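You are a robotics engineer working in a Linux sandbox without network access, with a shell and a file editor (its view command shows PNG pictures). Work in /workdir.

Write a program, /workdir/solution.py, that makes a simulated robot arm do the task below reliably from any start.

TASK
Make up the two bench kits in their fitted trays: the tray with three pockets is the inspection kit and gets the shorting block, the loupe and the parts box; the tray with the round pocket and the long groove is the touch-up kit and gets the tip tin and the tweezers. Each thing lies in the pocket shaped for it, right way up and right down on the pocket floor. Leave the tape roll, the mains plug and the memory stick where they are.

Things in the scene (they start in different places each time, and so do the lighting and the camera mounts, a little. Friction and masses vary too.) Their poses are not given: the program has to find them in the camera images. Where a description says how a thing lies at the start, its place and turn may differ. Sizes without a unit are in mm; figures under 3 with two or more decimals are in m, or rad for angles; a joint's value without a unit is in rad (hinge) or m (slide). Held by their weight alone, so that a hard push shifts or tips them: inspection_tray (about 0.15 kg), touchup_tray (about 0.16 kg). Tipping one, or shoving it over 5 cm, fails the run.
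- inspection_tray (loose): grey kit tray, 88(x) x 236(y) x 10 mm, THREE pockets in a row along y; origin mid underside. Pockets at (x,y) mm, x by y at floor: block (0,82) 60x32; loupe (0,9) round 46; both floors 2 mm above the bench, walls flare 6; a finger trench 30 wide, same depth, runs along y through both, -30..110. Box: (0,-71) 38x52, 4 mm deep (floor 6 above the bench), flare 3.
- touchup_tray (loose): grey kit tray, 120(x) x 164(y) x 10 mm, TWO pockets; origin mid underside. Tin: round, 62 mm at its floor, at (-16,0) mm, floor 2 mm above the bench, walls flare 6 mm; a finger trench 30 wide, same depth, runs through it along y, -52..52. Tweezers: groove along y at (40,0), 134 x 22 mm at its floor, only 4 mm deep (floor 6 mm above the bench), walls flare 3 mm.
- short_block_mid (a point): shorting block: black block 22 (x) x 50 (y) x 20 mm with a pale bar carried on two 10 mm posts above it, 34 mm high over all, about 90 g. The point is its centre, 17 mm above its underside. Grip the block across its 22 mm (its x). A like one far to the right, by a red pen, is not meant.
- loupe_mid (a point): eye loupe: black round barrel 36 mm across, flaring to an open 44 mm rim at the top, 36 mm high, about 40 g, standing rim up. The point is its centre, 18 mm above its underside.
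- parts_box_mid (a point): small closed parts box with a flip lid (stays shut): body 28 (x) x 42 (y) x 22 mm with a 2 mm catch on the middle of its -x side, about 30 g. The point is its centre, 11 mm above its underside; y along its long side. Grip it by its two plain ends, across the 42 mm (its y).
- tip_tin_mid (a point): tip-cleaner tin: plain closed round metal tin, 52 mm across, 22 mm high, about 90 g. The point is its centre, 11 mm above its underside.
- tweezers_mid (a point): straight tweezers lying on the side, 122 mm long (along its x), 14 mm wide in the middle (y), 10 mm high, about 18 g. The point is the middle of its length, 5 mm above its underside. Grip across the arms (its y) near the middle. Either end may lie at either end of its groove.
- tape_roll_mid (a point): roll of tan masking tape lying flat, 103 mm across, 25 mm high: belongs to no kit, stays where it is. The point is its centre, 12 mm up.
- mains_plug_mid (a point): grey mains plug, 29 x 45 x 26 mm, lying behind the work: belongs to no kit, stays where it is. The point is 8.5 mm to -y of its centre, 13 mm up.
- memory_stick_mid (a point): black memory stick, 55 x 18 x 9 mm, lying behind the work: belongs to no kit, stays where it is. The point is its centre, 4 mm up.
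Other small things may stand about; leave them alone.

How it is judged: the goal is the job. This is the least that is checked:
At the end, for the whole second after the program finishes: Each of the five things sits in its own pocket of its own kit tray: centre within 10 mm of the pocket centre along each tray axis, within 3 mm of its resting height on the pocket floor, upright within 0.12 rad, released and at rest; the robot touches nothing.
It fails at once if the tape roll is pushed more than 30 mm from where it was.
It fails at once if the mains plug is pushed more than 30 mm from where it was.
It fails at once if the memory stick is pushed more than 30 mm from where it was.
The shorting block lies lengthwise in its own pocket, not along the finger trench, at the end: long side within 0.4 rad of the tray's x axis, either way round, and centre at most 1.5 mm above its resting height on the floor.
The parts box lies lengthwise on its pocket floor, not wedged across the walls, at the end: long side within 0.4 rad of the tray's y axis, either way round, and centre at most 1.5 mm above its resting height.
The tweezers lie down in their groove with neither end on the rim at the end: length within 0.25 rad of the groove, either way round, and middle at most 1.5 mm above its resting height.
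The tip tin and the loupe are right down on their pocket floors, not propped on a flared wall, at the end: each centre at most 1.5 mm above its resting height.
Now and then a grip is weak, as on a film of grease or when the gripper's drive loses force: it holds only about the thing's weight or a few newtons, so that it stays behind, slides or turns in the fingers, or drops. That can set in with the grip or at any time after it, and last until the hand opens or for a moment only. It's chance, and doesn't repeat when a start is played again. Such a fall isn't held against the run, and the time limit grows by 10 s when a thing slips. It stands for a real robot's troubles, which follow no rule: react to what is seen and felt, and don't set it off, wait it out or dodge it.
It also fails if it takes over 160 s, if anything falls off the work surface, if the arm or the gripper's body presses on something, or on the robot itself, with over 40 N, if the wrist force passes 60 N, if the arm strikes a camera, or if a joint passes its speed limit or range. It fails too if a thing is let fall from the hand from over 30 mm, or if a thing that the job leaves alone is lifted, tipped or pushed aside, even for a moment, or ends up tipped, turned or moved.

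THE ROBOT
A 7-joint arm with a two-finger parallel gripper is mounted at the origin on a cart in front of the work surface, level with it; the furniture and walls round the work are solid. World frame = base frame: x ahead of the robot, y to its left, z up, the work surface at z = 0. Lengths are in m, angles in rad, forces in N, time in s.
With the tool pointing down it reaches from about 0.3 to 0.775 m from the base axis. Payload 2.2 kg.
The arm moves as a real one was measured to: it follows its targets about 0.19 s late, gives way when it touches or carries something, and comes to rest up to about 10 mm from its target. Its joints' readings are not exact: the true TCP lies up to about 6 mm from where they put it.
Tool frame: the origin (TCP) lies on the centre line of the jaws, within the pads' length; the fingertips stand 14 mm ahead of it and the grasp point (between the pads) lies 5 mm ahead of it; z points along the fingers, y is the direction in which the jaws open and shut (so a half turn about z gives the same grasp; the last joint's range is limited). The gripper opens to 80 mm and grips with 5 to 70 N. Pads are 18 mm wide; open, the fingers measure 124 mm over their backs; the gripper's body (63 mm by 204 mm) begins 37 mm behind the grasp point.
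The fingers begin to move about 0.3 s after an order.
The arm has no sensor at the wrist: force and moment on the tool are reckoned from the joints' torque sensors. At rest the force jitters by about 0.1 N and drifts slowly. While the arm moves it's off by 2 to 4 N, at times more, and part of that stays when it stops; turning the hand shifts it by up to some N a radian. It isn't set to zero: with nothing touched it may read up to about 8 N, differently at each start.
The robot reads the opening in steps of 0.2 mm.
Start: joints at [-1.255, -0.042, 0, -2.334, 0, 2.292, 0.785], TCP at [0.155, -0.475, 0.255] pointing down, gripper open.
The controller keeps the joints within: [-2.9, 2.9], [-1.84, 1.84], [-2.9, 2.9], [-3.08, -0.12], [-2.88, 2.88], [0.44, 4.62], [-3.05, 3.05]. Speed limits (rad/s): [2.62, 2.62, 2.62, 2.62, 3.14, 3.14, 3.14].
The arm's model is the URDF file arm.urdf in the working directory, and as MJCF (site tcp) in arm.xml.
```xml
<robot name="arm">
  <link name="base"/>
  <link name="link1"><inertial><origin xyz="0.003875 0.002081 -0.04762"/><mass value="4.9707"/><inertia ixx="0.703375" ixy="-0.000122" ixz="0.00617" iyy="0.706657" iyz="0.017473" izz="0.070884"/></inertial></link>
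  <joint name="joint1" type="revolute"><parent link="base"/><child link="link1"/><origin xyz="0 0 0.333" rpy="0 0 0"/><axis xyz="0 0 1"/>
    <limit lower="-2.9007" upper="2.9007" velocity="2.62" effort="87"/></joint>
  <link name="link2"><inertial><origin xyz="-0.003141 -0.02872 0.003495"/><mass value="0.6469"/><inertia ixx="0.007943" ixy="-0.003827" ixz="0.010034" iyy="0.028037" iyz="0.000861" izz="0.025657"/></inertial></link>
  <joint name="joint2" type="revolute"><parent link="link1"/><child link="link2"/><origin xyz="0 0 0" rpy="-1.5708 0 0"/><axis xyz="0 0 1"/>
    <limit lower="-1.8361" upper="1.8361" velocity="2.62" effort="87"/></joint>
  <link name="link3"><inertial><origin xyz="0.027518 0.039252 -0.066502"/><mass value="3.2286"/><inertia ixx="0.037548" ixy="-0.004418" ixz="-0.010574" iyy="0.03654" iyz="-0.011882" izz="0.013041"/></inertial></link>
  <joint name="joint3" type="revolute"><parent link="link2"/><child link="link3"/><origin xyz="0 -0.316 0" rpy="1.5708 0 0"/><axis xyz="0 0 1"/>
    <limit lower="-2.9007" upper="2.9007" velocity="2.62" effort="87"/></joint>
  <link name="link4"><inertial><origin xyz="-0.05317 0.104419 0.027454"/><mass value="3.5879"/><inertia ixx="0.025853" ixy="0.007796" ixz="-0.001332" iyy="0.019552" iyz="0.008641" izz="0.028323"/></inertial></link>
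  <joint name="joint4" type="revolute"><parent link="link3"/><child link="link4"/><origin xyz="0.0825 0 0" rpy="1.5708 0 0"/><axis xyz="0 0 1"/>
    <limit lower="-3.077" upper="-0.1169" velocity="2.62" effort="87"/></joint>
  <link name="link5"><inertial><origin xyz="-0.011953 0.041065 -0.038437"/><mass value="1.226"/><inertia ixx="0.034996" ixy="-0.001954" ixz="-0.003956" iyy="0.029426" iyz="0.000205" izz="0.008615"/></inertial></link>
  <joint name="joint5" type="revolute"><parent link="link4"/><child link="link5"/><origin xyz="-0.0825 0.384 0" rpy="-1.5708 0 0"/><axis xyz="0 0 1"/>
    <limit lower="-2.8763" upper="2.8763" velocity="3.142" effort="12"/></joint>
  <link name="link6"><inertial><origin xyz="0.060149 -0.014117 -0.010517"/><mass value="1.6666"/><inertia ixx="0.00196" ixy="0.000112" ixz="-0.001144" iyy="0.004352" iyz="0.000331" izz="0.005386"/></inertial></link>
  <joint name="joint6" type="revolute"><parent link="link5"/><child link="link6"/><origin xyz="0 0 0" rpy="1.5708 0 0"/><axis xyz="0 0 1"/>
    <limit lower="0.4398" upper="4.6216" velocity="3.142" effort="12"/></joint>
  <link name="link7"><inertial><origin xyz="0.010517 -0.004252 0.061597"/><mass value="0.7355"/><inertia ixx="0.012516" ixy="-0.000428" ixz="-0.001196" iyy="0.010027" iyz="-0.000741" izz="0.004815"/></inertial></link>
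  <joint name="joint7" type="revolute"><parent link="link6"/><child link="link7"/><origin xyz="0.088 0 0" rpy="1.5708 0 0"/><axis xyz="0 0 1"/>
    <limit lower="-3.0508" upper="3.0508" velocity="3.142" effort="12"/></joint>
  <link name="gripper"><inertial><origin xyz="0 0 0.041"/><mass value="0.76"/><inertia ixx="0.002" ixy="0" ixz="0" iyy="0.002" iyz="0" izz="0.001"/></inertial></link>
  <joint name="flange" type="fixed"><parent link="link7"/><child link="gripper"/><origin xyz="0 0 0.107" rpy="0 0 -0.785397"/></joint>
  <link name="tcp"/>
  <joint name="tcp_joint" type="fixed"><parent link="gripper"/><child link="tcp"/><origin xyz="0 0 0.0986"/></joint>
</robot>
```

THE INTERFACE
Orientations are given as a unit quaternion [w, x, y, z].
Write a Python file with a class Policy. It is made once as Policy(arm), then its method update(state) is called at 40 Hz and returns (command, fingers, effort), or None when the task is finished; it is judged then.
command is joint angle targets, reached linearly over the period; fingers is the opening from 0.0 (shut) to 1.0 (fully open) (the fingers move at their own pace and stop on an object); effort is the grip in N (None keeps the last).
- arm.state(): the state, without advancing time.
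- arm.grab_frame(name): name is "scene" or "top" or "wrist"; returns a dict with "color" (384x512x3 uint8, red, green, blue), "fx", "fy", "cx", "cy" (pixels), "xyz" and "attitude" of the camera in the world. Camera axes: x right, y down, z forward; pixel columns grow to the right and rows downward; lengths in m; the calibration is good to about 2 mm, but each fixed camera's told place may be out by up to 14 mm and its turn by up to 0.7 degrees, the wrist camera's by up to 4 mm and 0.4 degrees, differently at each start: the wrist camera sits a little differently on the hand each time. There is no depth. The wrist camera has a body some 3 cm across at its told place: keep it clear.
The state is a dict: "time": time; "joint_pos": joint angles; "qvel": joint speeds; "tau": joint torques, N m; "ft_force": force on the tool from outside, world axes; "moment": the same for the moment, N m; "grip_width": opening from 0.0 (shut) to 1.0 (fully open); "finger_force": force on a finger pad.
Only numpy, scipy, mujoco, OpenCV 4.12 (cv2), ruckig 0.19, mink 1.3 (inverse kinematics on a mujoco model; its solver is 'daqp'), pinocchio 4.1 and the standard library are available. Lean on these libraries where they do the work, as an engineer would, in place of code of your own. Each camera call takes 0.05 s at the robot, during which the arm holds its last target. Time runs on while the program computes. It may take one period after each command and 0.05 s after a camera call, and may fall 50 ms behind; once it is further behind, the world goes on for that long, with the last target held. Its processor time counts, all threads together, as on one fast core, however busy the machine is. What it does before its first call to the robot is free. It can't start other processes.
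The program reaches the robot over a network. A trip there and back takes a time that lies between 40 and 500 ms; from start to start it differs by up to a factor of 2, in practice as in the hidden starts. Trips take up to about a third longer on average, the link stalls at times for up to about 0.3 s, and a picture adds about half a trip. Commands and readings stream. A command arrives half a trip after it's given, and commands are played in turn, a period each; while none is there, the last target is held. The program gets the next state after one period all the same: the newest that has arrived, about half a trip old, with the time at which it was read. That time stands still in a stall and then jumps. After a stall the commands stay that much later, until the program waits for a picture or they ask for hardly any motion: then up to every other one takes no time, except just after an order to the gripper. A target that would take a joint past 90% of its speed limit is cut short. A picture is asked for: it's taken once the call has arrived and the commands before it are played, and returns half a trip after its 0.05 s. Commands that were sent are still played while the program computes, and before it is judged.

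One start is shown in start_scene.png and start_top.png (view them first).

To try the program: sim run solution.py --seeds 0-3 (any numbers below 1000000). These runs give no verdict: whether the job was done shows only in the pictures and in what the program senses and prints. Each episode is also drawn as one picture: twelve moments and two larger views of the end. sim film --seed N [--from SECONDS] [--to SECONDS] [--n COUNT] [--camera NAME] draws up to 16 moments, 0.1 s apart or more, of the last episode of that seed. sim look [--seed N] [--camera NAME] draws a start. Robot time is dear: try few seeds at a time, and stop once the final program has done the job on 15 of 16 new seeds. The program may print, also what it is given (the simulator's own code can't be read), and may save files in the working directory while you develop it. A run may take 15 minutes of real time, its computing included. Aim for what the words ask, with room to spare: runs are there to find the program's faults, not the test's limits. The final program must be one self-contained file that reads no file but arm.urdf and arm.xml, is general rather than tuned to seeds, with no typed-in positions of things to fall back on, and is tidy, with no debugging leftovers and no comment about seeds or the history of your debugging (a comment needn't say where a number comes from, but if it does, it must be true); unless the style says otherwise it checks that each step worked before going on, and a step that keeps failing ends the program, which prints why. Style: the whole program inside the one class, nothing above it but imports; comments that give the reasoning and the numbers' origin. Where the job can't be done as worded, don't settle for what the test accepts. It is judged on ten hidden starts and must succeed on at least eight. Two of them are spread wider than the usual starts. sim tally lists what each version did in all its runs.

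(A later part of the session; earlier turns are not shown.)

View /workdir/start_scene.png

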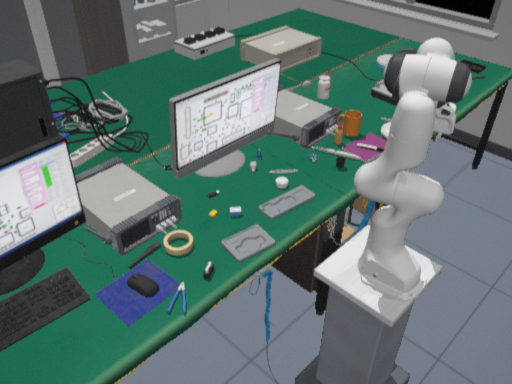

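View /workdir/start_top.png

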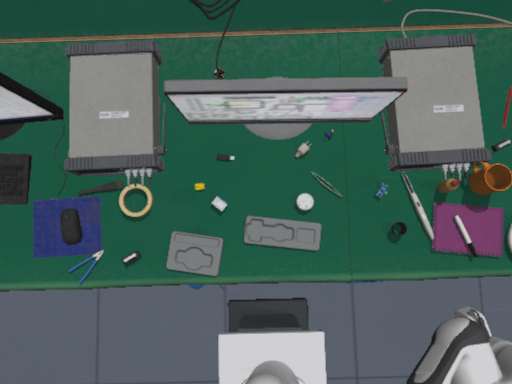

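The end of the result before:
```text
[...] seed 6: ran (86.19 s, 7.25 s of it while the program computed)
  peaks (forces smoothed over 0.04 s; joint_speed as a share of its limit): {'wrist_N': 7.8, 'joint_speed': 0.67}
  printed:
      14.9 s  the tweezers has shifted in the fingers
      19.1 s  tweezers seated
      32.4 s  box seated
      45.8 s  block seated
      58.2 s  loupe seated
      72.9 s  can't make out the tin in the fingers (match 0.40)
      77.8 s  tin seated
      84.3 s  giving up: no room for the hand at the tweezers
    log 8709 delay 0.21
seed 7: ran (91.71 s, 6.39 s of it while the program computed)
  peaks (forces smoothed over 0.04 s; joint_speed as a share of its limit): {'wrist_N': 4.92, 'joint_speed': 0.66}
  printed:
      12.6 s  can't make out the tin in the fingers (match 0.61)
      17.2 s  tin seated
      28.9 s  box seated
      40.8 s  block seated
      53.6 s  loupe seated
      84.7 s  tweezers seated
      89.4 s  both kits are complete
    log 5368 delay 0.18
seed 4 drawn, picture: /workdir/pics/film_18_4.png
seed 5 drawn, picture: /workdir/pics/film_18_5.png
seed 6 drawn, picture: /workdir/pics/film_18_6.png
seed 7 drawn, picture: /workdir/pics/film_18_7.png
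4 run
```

```bash
cd /workdir && cat -n solution.py | sed -n 1,480p
```

```bash
cd /workdir && cat dev.py show.py replay.py ed.py tl.py t7.py; ls runs old pics; cat runs/8709.txt
```

```text
     1	import itertools
     2	from types import SimpleNamespace
     3	
     4	import cv2
     5	import mink
     6	import mujoco
     7	import numpy as np
     8	import ruckig
     9	from scipy import fft
    10	from scipy.optimize import least_squares
    11	from scipy.spatial.transform import Rotation
    12	
    13	
    14	class Policy:
    15	    """Makes up the two bench kits.
    16	
    17	    The top camera gives rough places and a map of the clutter. The wrist camera gives the exact
    18	    poses, by fitting each thing's outline to the picture's edges. Every thing is looked at,
    19	    gripped, carried, checked in the hand, set down and looked at again, until it is seen seated.
    20	
    21	    A pose is [x, y, z, yaw, rx, ry]: a turn about z, then a tilt (rotation vector, world axes).
    22	    A thing's frame is at the middle of its underside, its y along the direction it is gripped in.
    23	    The hand's frame is between the fingertips, z up the hand, x towards the camera, y along the jaws.
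    24	    Steps that take time are generators which yield once per control period.
    25	    """
    26	
    27	    class Failure(Exception):
    28	        """The job can't go on."""
    29	
    30	    DT = 0.025
    31	    TRIES = 6             # grips per thing before giving up
    32	    EFFORT = 25.0         # N; the heaviest thing weighs under 1 N
    33	    GOOD_MATCH = 0.65     # share of an outline on edges; true matches mostly score over 0.8
    34	    OPEN = 0.080
    35	    TIP = 0.014           # fingertips ahead of the TCP
    36	    PAD = 0.009           # half a pad: its middle is this far from its tip and sides
    37	    TRAY_TOP = 0.010
    38	    CLUTTER_TOP = 0.030   # a little above the tape roll (25 mm) and the plug (26 mm)
    39	    LOOK_HEIGHT = 0.075   # fingertips; the whole tweezers fit in the picture from here
    40	    MAX_LEAN = 0.45       # leaning further would bring the hand's body down among the clutter
    41	
    42	    # Sizes and pockets (x, y, floor height, yaw) from the task, in mm. "tip" is the fingertips' height
    43	    # above the underside: above the pocket's rim wherever the thing is tall enough. "skew" is how far
    44	    # (rad) the closing jaws may have to turn the thing; a box-like one would jam corner to corner.
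    45	    # Listed in the preferred order: the tweezers' fingers need the room beside the empty tin pocket.
    46	    THINGS = {
    47	        "tweezers": dict(size=(122, 14, 10), tray="touchup", pocket=(40, 0, 6, np.pi / 2), floor=(134, 22),
    48	                         tip=3.5, skew=1.0),
    49	        "tin": dict(size=(52, 52, 22), tray="touchup", pocket=(-16, 0, 2, 0), floor=(62, 62), tip=10, skew=0),
    50	        "box": dict(size=(28, 42, 22), tray="inspection", pocket=(0, -71, 6, 0), floor=(38, 52), tip=8, skew=0.3),
    51	        "block": dict(size=(50, 22, 34), tray="inspection", pocket=(0, 82, 2, 0), floor=(60, 32), tip=9, skew=0.4),
    52	        "loupe": dict(size=(44, 44, 36), tray="inspection", pocket=(0, 9, 2, 0), floor=(46, 46), tip=9, skew=0),
    53	    }
    54	    TRAYS = {"inspection": (88, 236), "touchup": (120, 164)}
    55	    ROUND = ("tin", "loupe")
    56	
    57	    # Keep-out boxes (low corner, high corner) round the fixed furniture that is taller than the clutter,
    58	    # triangulated from the cameras' pictures.
    59	    FURNITURE = np.array([
    60	        [(0.773, -0.345, 0.070), (0.90, 0.235, 0.45)],   # monitor, lower part
    61	        [(0.755, -0.345, 0.220), (0.90, 0.235, 0.45)],   # monitor, upper part: it leans forward
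    62	        [(0.646, 0.298, 0.0), (1.10, 0.62, 0.11)],       # left instrument
    63	        [(0.600, 0.350, 0.0), (0.66, 0.44, 0.05)],       # the plugs in its front
    64	        [(0.625, -0.70, 0.0), (1.10, -0.356, 0.11)],     # right instrument
    65	        [(0.530, -0.72, 0.0), (0.64, -0.525, 0.11)],     # bottle and mug
    66	        [(0.430, 0.560, 0.0), (0.56, 0.64, 0.045)],      # mouse
    67	    ])
    68	
    69	    # The plan view of the bench: its extent and cell size. The top camera resolves about 3 mm.
    70	    PLAN_LOW, PLAN_HIGH, CELL = np.array([0.24, -0.6]), np.array([0.815, 0.599]), 0.002
    71	
    72	    # The arm acts like springs and dampers on its joints (Q) and on its flange (X), with dry friction
    73	    # and a small torque bias in each joint. This model matches a logged run to about 2 mrad.
    74	    KQ, KX = np.array([40, 30, 50, 25, 35, 25, 10.0]), np.array([750, 750, 750, 15, 15, 15.0])
    75	    DQ, DX = np.array([4, 6, 5, 5, 3, 2, 1.0]), np.array([37, 37, 37, 2, 2, 2.0])
    76	    FRICTION = np.array([0.42, 1.5, 0.42, 0.9, 0.4, 0.75, 0.3])
    77	    BIAS = np.array([0.05, 0.4, -0.1, -0.83, 0, -0.03, 0])
    78	    SPEED_LIMIT = np.array([2.62, 2.62, 2.62, 2.62, 3.14, 3.14, 3.14])
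    79	
    80	    def __init__(self, arm):
    81	        cv2.setNumThreads(1)
    82	        self.arm = arm
    83	        self.model = mujoco.MjModel.from_xml_path("arm.xml")
    84	        self.data = mujoco.MjData(self.model)
    85	        self.ik = mink.Configuration(self.model)
    86	        self.ik_task = mink.FrameTask("tcp", "site", 1.0, 1.0)
    87	        # Keeping joints 3 and 5 near zero fixes the spare freedom and avoids the wrist's singularity.
    88	        self.ik_posture = mink.PostureTask(self.model, cost=np.array([0, 0, 0.01, 0, 0.01, 0, 0]))
    89	        self.ik_posture.set_target(np.zeros(7))
    90	        self.shapes = self.make_shapes()
    91	        self.plan_xy = np.dstack(np.meshgrid(*(np.arange(a, b, self.CELL) for a, b in
    92	                                               zip(self.PLAN_LOW, self.PLAN_HIGH)), indexing="ij"))
    93	        self.pose = {}          # where each tray and thing is believed to be
    94	        self.bench_z = 0.0      # the bench's height according to the joints' readings
    95	        self.opening = self.OPEN
    96	        self.held = None        # the grip: name, pose in the hand, width
    97	        self.delays = []
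    98	        self.steps = None
    99	
   100	    def update(self, state):
   101	        self.state = state
   102	        if self.steps is None:
   103	            self.q = self.last_q = self.last_command = np.array(state["joint_pos"])
   104	            self.last_speed, self.side, self.trim = np.zeros((3, 7))
   105	            self.target = self.as_pose(self.hand())
   106	            self.steps = self.run()
   107	        try:
   108	            next(self.steps)
   109	        except StopIteration:
   110	            return None
   111	        return self.command(), self.opening / self.OPEN, self.EFFORT
   112	
   113	    def say(self, text):
   114	        print(f"{self.state['time']:6.1f} s  {text}")
   115	
   116	    # ------------------------------------------------------------------ the job
   117	
   118	    def run(self):
   119	        try:
   120	            yield from self.survey()
   121	            todo, put_off = list(self.THINGS), []
   122	            while todo:
   123	                name = self.choose_next(todo)
   124	                todo.remove(name)
   125	                try:
   126	                    yield from self.deliver(name)
   127	                except self.Failure as why:     # it may go better with the other things out of the way
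   128	                    self.say(f"{why}; leaving it until last")
   129	                    put_off.append(name)
   130	            for name in put_off:
   131	                yield from self.deliver(name)
   132	            for name in (yield from self.inspect()):
   133	                yield from self.deliver(name)
   134	            self.say("both kits are complete")
   135	        except self.Failure as why:
   136	            self.say(f"giving up: {why}")
   137	
   138	    def deliver(self, name):
   139	        yield from self.locate(name)
   140	        tries = 0
   141	        while not self.seated(name):
   142	            if tries == self.TRIES:
   143	                raise self.Failure(f"the {name} is not in its pocket after {tries} tries")
   144	            tries += 1
   145	            yield from self.transfer(name)
   146	            yield from self.locate(name)
   147	        self.say(f"{name} seated")
   148	
   149	    def survey(self):
   150	        """Finds everything in the top picture, then measures the hand's camera and both trays."""
   151	        top = self.view_of(self.grab("top"))
   152	        frame = self.grab("wrist")
   153	        self.told_mount = np.linalg.inv(self.hand()) @ self.view_of(frame).camera
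   154	        self.mount = self.told_mount
   155	        features = self.plan_features(top)
   156	        self.pose = {name: self.match(features, name)[0] for name in (*self.TRAYS, *self.THINGS)}
   157	        for tray in self.TRAYS:
   158	            self.pose[tray] = self.tray_in_top_view(top, tray)
   159	        rough = {tray: self.pose[tray] for tray in self.TRAYS}
   160	        self.map_clutter(top)
   161	        for tray in sorted(self.TRAYS, key=lambda t: rough[t][1]):
   162	            yield from self.measure_tray(tray)
   163	        # The trays, now seen by both cameras, show how far the top camera's told pose is out.
   164	        seen, true = (np.vstack([self.apply(self.frame(poses[t]), self.shapes[t].parts[0])[:, :2]
   165	                                 for t in self.TRAYS]) for poses in (rough, self.pose))
   166	        self.top_error = cv2.estimateAffinePartial2D(seen, true)[0]
   167	        self.bench_z = np.mean([self.pose[tray][2] for tray in self.TRAYS])
   168	        for name in self.THINGS:
   169	            self.pose[name] = self.from_top(self.pose[name])
   170	        to_cells = np.array([[0, 1, -self.PLAN_LOW[1]], [1, 0, -self.PLAN_LOW[0]], [0, 0, self.CELL]]) / self.CELL
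   171	        warp = to_cells @ np.vstack([self.top_error, (0, 0, 1)]) @ np.linalg.inv(to_cells)
   172	        self.clutter = cv2.warpAffine(self.clutter, warp[:2], self.clutter.shape[::-1], flags=cv2.INTER_NEAREST)
   173	
   174	    def from_top(self, pose):
   175	        return np.r_[self.top_error @ np.r_[pose[:2], 1], self.bench_z, pose[3:]]
   176	
   177	    def measure_tray(self, tray):
   178	        for height in (0.14, 0.17):     # the 236 mm tray fits in the picture, with 30 mm of doubt
   179	            yield from self.travel(np.r_[self.pose[tray][:2] - (0.02, 0), height, 0, 0, 0])
   180	            yield from self.settle()
   181	            if self.mount is self.told_mount:
   182	                self.calibrate_mount()
   183	            view = self.look()
   184	            pose = self.search(view, self.shapes[tray], self.pose[tray], 0.036, 0.03)
   185	            pose, score = self.fit(view, self.shapes[tray], pose, (0.01, 0.01, 0.006, 0.1, 0, 0))
   186	            if score > self.GOOD_MATCH:
   187	                self.pose[tray] = pose
   188	                return
   189	        raise self.Failure(f"can't make out the {tray} tray")
   190	
   191	    def choose_next(self, todo):
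   192	        """The first thing with a roomy grip, else the least cramped: moving one may free another."""
   193	        costs = []
   194	        for name in todo:
   195	            costs.append(self.plan_grip(name).cost)
   196	            if costs[-1] < 1.0:
   197	                break
   198	        return todo[int(np.argmin(costs))]
   199	
   200	    def locate(self, name):
   201	        """Measures a thing's pose from close above. If it isn't there, looks round that place from
   202	        higher up, and at last clears the top camera's view and tries the likeliest places in it."""
   203	        if (yield from self.look_for(name)) or (yield from self.look_for(name, wide=True)):
   204	            return
   205	        tried = self.pose[name]
   206	        yield from self.travel(np.array([0.20, -0.45, 0.25, -1.15, 0, 0]), (0.2,))     # beside the cart, as at the start
   207	        yield from self.settle()
   208	        for pose in map(self.from_top, self.match(self.plan_features(self.view_of(self.grab("top"))), name)):
   209	            if np.linalg.norm((pose - tried)[:2]) > 0.03:
   210	                self.pose[name] = pose
   211	                if (yield from self.look_for(name)):
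   212	                    return
   213	        self.pose[name] = tried
   214	        raise self.Failure(f"can't find the {name} the right way up")
   215	
   216	    def look_for(self, name, wide=False):
   217	        yield from self.travel(self.plan_look(name, 0.07 if wide else 0.02))
   218	        yield from self.settle()
   219	        pose, score = self.find(self.look(name), name, wide)
   220	        if score < self.GOOD_MATCH:
   221	            self.say(f"{name} not seen where expected (match {score:.2f})")
   222	            return False
   223	        self.pose[name] = pose
   224	        return not wide or (yield from self.look_for(name))
   225	
   226	    def find(self, view, name, wide=False):
   227	        """The thing's best-fitting pose near the believed one, and its score."""
   228	        shape, spin = self.shapes[name], float(name not in self.ROUND)
   229	        fits = []
   230	        for turn in self.ways_round(name):
   231	            guess = np.r_[self.pose[name][:3], self.pose[name][3] + turn, 0, 0]
   232	            found = self.search(view, shape, guess, 0.075 if wide else 0.016, spin * (np.pi / 2 if wide else 0.3))
   233	            for start in (found, guess):
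   234	                tray = self.tray_under(start, 0.02)
   235	                # On the bench its height is known; on a tray it may lie on a floor, on the top or across a rim.
   236	                start = np.r_[start[:2], max(start[2], self.bench_z) if tray else self.bench_z, start[3:]]
   237	                height = 0.004 if tray else 0.0005 if name == "tweezers" else 0.001
   238	                pose, score = self.fit(view, shape, start, (0.01, 0.01, height, 0.2 * spin, 0, 0))
   239	                fits.append((score, pose))
   240	                if tray and score < 0.8:
   241	                    pose, score = self.fit(view, shape, pose, (0.01, 0.01, 0.004, 0.2 * spin, 0.1, 0.1))
   242	                    fits.append((score - 0.1, pose))    # more freedom always fits a little better
   243	        score, pose = max(fits, key=lambda fit: fit[0])
   244	        return pose, score
   245	
   246	    @staticmethod
   247	    def ways_round(name):
   248	        """The turns to try in fitting: the two ends of the tweezers differ, and so do the box's hinge and catch."""
   249	        return (0, np.pi) if name in ("tweezers", "box") else (0,)
   250	
   251	    def tray_under(self, pose, margin=0.0):
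   252	        """The tray that the place is over, or nearest to within the margin; else None."""
   253	        beyond = {tray: np.max(np.abs(self.apply(np.linalg.inv(self.frame(self.pose[tray])), pose[:3])[:2])
   254	                               - np.array(size) / 2000) for tray, size in self.TRAYS.items()}
   255	        tray = min(beyond, key=beyond.get)
   256	        return tray if beyond[tray] < margin else None
   257	
   258	    def pocket(self, name):
   259	        thing = self.THINGS[name]
   260	        x, y, z, yaw = thing["pocket"]
   261	        return self.frame(self.pose[thing["tray"]]) @ self.frame((x / 1000, y / 1000, z / 1000, yaw, 0, 0))
   262	
   263	    def seated(self, name):
   264	        """True if the thing's whole underside is within its pocket's floor: then no wall can prop it."""
   265	        local = np.linalg.inv(self.pocket(name)) @ self.frame(self.pose[name])
   266	        outline = self.apply(local, self.shapes[name].parts[0])[:, :2]
   267	        half = np.array(self.THINGS[name]["floor"]) / 2000
   268	        over = np.linalg.norm(outline, axis=1) - half[0] if name in self.ROUND else np.abs(outline) - half
   269	        return over.max() < 0 and local[2, 3] < 0.006 and local[2, 2] > np.cos(0.1)
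   270	
   271	    def inspect(self):
   272	        """A last look at both kits, since placing one thing may disturb another. Returns what needs a closer one."""
   273	        doubtful = []
   274	        for tray in sorted(self.TRAYS, key=lambda t: abs(self.pose[t][1] - self.target[1])):
   275	            yield from self.travel(np.r_[self.pose[tray][:2] - (0.04, 0), 0.12, 0, 0, 0])
   276	            yield from self.settle()
   277	            frame = self.grab("wrist")
   278	            for name in (n for n, thing in self.THINGS.items() if thing["tray"] == tray):
   279	                pose, score = self.find(self.look(name, frame), name)
   280	                if score >= self.GOOD_MATCH:
   281	                    self.pose[name] = pose
   282	                if score < self.GOOD_MATCH or not self.seated(name):
   283	                    doubtful.append(name)
   284	        return doubtful
   285	
   286	    def transfer(self, name):
   287	        """One try at taking a thing to its pocket. The caller checks the outcome."""
   288	        grip = self.plan_grip(name)
   289	        if not np.isfinite(grip.cost):
   290	            raise self.Failure(f"no room for the hand at the {name}")
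   291	        if (yield from self.pick(name, grip)) and not grip.turn_only:
   292	            if grip.crosswise:
   293	                self.say(f"no room to grip the {name} properly here: moving it to a free spot first")
   294	            yield from self.place(name, self.free_spot(name) if grip.crosswise else None)
   295	        yield from self.let_go()
   296	
   297	    def pick(self, name, grip):
   298	        self.opening = grip.opening
   299	        yield from self.travel(grip.pose + (0, 0, 0.04, 0, 0, 0), skip=(name,))
   300	        yield from self.settle(0.002)
   301	        yield from self.fingers_still()
   302	        blocked = self.force_guard()
   303	        yield from self.move(grip.pose, 0.06, lambda: blocked() or self.state["finger_force"] > 2)
   304	        yield from self.settle(0.0015, lambda: self.state["finger_force"] < 0.2)
   305	        if self.hand()[2, 3] > grip.pose[2] + 0.004:
   306	            self.say(f"the fingers met something on the way down to the {name}")
   307	            return False
   308	        if self.state["finger_force"] > 0.2:    # open fingers feel nothing unless they rest on the bench
   309	            yield from self.move(np.r_[grip.pose[:2], self.hand()[2, 3] + 0.002, grip.pose[3:]], 0.06)
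   310	            yield from self.settle()
   311	        self.opening = 0.0
   312	        yield from self.fingers_still()
   313	        width = self.state["grip_width"] * self.OPEN
   314	        if abs(width - grip.width) > 0.006 or self.weak():
   315	            self.say(f"bad grip on the {name}: {width * 1000:.0f} mm wide, {self.state['finger_force']:.0f} N")
   316	            return False
   317	        # The jaws have centred the thing and squared it up; only its place and pitch along the pads remain.
   318	        pose = np.r_[self.pose[name][:3], grip.yaw, self.pose[name][4:]]
   319	        inside = self.as_pose(np.linalg.inv(self.hand()) @ self.frame(pose)) * (1, 0, 1, 1, 0, 1)
   320	        inside[3] = 0 if name in self.ROUND else np.round(inside[3] / (np.pi / 2)) * np.pi / 2
   321	        self.held = SimpleNamespace(name=name, inside=inside, width=width, skew=grip.skew)
   322	        return True
   323	
   324	    def weak(self):
   325	        return self.state["finger_force"] < 0.5 * self.EFFORT
   326	
   327	    def held_pose(self):
   328	        return self.as_pose(self.hand() @ self.frame(self.held.inside))
   329	
   330	    def dropped(self):
   331	        """True once the fingers have closed past the held thing; notes where that happened."""
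   332	        held = self.held
   333	        if held and self.state["grip_width"] * self.OPEN < held.width - 0.005:
   334	            self.say(f"the {held.name} slipped out of the hand")
   335	            pose = self.held_pose()
   336	            height = self.bench_z + (0.006 if self.tray_under(pose) else 0)
   337	            self.pose[held.name], self.held = np.r_[pose[:2], height, pose[3], 0, 0], None
   338	        return self.held is None
   339	
   340	    def place(self, name, spot):
   341	        """Carries the held thing to its pocket, or to a spot on the bench, and sets it down."""
   342	        def goal():
   343	            return self.pocket(name) if spot is None else spot
   344	
   345	        def losing_it():
   346	            """Dropped, or about to be while still beside the place it came from."""
   347	            return self.dropped() or (self.weak() and np.linalg.norm((self.target - start)[:2]) < 0.002)
   348	
   349	        start = self.target
   350	        pose = self.plan_release(name, goal())
   351	        # Carried as low as the clutter allows, a thing that slips is least likely to tumble or roll away.
   352	        # The tweezers can't tumble, but could swing down and sweep something aside: they go higher.
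   353	        lifts = pose[2] - goal()[2, 3] + self.bench_z + np.array([0.024, 0.044, 0.054, 0.09])
   354	        if not (yield from self.travel(pose, lifts[2:] if name == "tweezers" else lifts, (name,), losing_it)):
   355	            if self.held:
   356	                self.say(f"weak grip on the {name}: putting it back to grip it afresh")
   357	                yield from self.lower(start)
   358	            return
   359	        yield from self.settle()
   360	        if self.dropped():
   361	            return
   362	        self.check_in_hand(name)
   363	        pose = self.plan_release(name, goal())
   364	        if not (yield from self.move(pose + (0, 0, 0.012, 0, 0, 0), 0.1, self.dropped)):
   365	            return
   366	        yield from self.settle(0.001, lambda: not self.dropped())
   367	        # Aiming 1.5 mm too low presses with under 2 N, so that the thing is down before it is let go.
   368	        # But fingers that rested on the tray would drag it as they open: they stay just above it.
   369	        pose[2] -= 0.0015
   370	        if spot is None:
   371	            pose[2] += max(self.pose[self.THINGS[name]["tray"]][2] + self.TRAY_TOP + 0.001 - self.lowest(pose), 0)
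   372	        yield from self.lower(pose)
   373	
   374	    def lowest(self, pose):
   375	        """The height of the fingertips' lowest corner."""
   376	        return self.apply(self.frame(pose), self.shapes["fingers"])[:, 2].min()
   377	
   378	    def lower(self, pose):
   379	        blocked = self.force_guard()
   380	        if not self.dropped():
   381	            yield from self.move(pose, 0.05, lambda: self.dropped() or blocked())
   382	            yield from self.settle()
   383	
   384	    def check_in_hand(self, name):
   385	        """Measures how the thing sits in the fingers, in case it has slid or turned."""
   386	        view = self.look(name)
   387	        view.camera = self.mount
   388	        shape, inside = self.shapes[name], self.held.inside
   389	        # Only one end of the tweezers is in view, too little to tell a slide from a turn: a slide is likelier.
   390	        thin = name == "tweezers"
   391	        doubt = (0.005, 0.001, 0.001 if thin else 0.003, 0.03 * (name not in self.ROUND), 0, 0.015 if thin else 0.03)
   392	        pose, score = self.fit(view, shape, inside, doubt)
   393	        # Other guesses must fit clearly better: it slid, or didn't turn with the jaws, or swung on the pads.
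   394	        skew = self.held.skew
   395	        changes = [(slide, 0, 0, 0, 0, 0) for slide in (-0.005, 0.005, -0.01, 0.01)]
   396	        changes += [(0, 0, 0, -skew * part, 0, 0) for part in (0.5, 1) if skew]
   397	        changes += [(-np.sin(pitch) * 0.018, 0, 0, 0, 0, pitch) for pitch in (-0.25, 0.25, -0.5, 0.5) if not thin]
   398	        for change in changes:
   399	            if score < 0.75:
   400	                other, other_score = self.fit(view, shape, inside + change, doubt, (12, 7, 4, 3))
   401	                if other_score > score + (0.15 if change[5] else 0.06):
   402	                    pose, score = other, other_score
   403	        if score < self.GOOD_MATCH:
   404	            self.say(f"can't make out the {name} in the fingers (match {score:.2f})")
   405	        elif np.linalg.norm((pose - inside)[:3]) > 0.0025 or np.abs(pose - inside)[3:].max() > 0.05:
   406	            self.say(f"the {name} has shifted in the fingers")
   407	            self.held.inside = pose
   408	
   409	    def let_go(self):
   410	        """Opens just enough to free the thing without touching its neighbours, and rises clear."""
   411	        if not self.dropped():
   412	            self.pose[self.held.name], self.held = np.r_[self.held_pose()[:4], 0, 0], None
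   413	        if self.opening == 0:
   414	            self.opening = min(self.state["grip_width"] * self.OPEN + 0.008, self.OPEN)
   415	            yield from self.fingers_still()
   416	        yield from self.move(np.r_[self.target[:2], max(self.target[2], self.LOOK_HEIGHT), self.target[3:]], 0.2)
   417	        self.opening = self.OPEN
   418	
   419	    # ------------------------------------------------------------------ planning
   420	
   421	    def obstacles(self, skip=()):
   422	        """For each height class of obstacle, the distance from every plan cell to the nearest one."""
   423	        layers = {self.TRAY_TOP: np.zeros_like(self.clutter), self.CLUTTER_TOP: self.clutter.copy(),
   424	                  0.038: np.zeros_like(self.clutter)}       # the loupe in its pocket
   425	        for name, pose in self.pose.items():
   426	            if name not in skip:
   427	                points = self.apply(self.frame(pose), np.vstack(self.shapes[name].parts))
   428	                top = min(layers, key=lambda h: abs(h - 0.004 - (points[:, 2].max() - self.bench_z)))
   429	                cv2.fillConvexPoly(layers[top], cv2.convexHull(self.cells(points).round().astype(np.int32)), 1)
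   430	        return {top: cv2.distanceTransform(1 - layer, cv2.DIST_L2, 5) * self.CELL for top, layer in layers.items()}
   431	
   432	    def cells(self, points):
   433	        return ((points[..., :2] - self.PLAN_LOW) / self.CELL)[..., ::-1]
   434	
   435	    def room(self, obstacles, points, radii=0.0):
   436	        """Least clearance from the things on the bench, for each row of spheres."""
   437	        cells = self.cells(points).astype(np.float32)
   438	        gaps = [np.maximum(cv2.remap(far, cells[..., 0], cells[..., 1], cv2.INTER_LINEAR,
   439	                                     borderMode=cv2.BORDER_REPLICATE) - self.CELL / 2,
   440	                           points[..., 2] - self.bench_z - top) for top, far in obstacles.items()]
   441	        return (np.min(gaps, axis=0) - radii).min(axis=1)
   442	
   443	    def hand_room(self, obstacles, poses, openings):
   444	        """Clearance of the hand at each pose: from the things on the bench, and from the furniture."""
   445	        frames = self.frames(poses)
   446	        fingers, body = self.shapes["fingers"], self.shapes["hand"]
   447	        spread = np.sign(fingers[:, 1:2]) * (0, 0.5, 0) * np.broadcast_to(openings, len(poses))[:, None, None]
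   448	        fingers, spheres = self.apply(frames, fingers + spread), self.apply(frames, body[:, :3])
   449	        low = np.minimum(self.room(obstacles, fingers), self.room(obstacles, spheres, body[:, 3]))
   450	        tall = np.full(len(poses), 1.0)
   451	        for lo, hi in self.FURNITURE:
   452	            if np.all(spheres.min(axis=(0, 1)) < hi + 0.09) and np.all(spheres.max(axis=(0, 1)) > lo - 0.09):
   453	                out = np.maximum(lo - spheres, spheres - hi)
   454	                far = np.linalg.norm(np.maximum(out, 0), axis=2) + np.minimum(out.max(axis=2), 0)
   455	                tall = np.minimum(tall, (far - body[:, 3]).min(axis=1))
   456	        return low, tall
   457	
   458	    @staticmethod
   459	    def crowding(room, wanted):
   460	        """A cost that rises from 0 at the wanted clearance to 10 at none."""
   461	        return 10 * np.maximum(1 - room / wanted, 0) ** 2
   462	
   463	    def wind(self, poses):
   464	        """Gives each yaw the value that joint 7 can turn to; returns a cost for turning and for straining."""
   465	        bearing = np.arctan2(poses[:, 1], poses[:, 0])
   466	        turn = (poses[:, 3] - bearing + np.pi * 3 / 4) % (2 * np.pi) - np.pi    # minus joint 7's angle
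   467	        poses[:, 3] = bearing + turn + np.pi / 4
   468	        lean = np.linalg.norm(poses[:, 4:], axis=1)
   469	        wrist = np.linalg.norm(self.apply(self.frames(poses), np.array([[0, 0, 0.22]]))[:, 0, :2], axis=1)
   470	        strained = (np.abs(turn) > 2.85 - lean) | (wrist < 0.31)
   471	        return 0.08 * np.abs(poses[:, 3] - self.target[3]) + 100 * strained
   472	
   473	    def plan_grip(self, name):
   474	        """The best of many grips. Near the monitor or a neighbour the hand may have to lean, stand to
   475	        one side, or come askew and let the jaws turn the thing."""
   476	        thing, pose = self.THINGS[name], self.pose[name]
   477	        outline, height = self.shapes[name].outline, thing["size"][2] / 1000
   478	        turns = np.arange(4) * np.pi / 2 if name != "tweezers" else np.array([0, np.pi])
   479	        if name in self.ROUND:
   480	            turns = np.arange(24) * np.pi / 12
```

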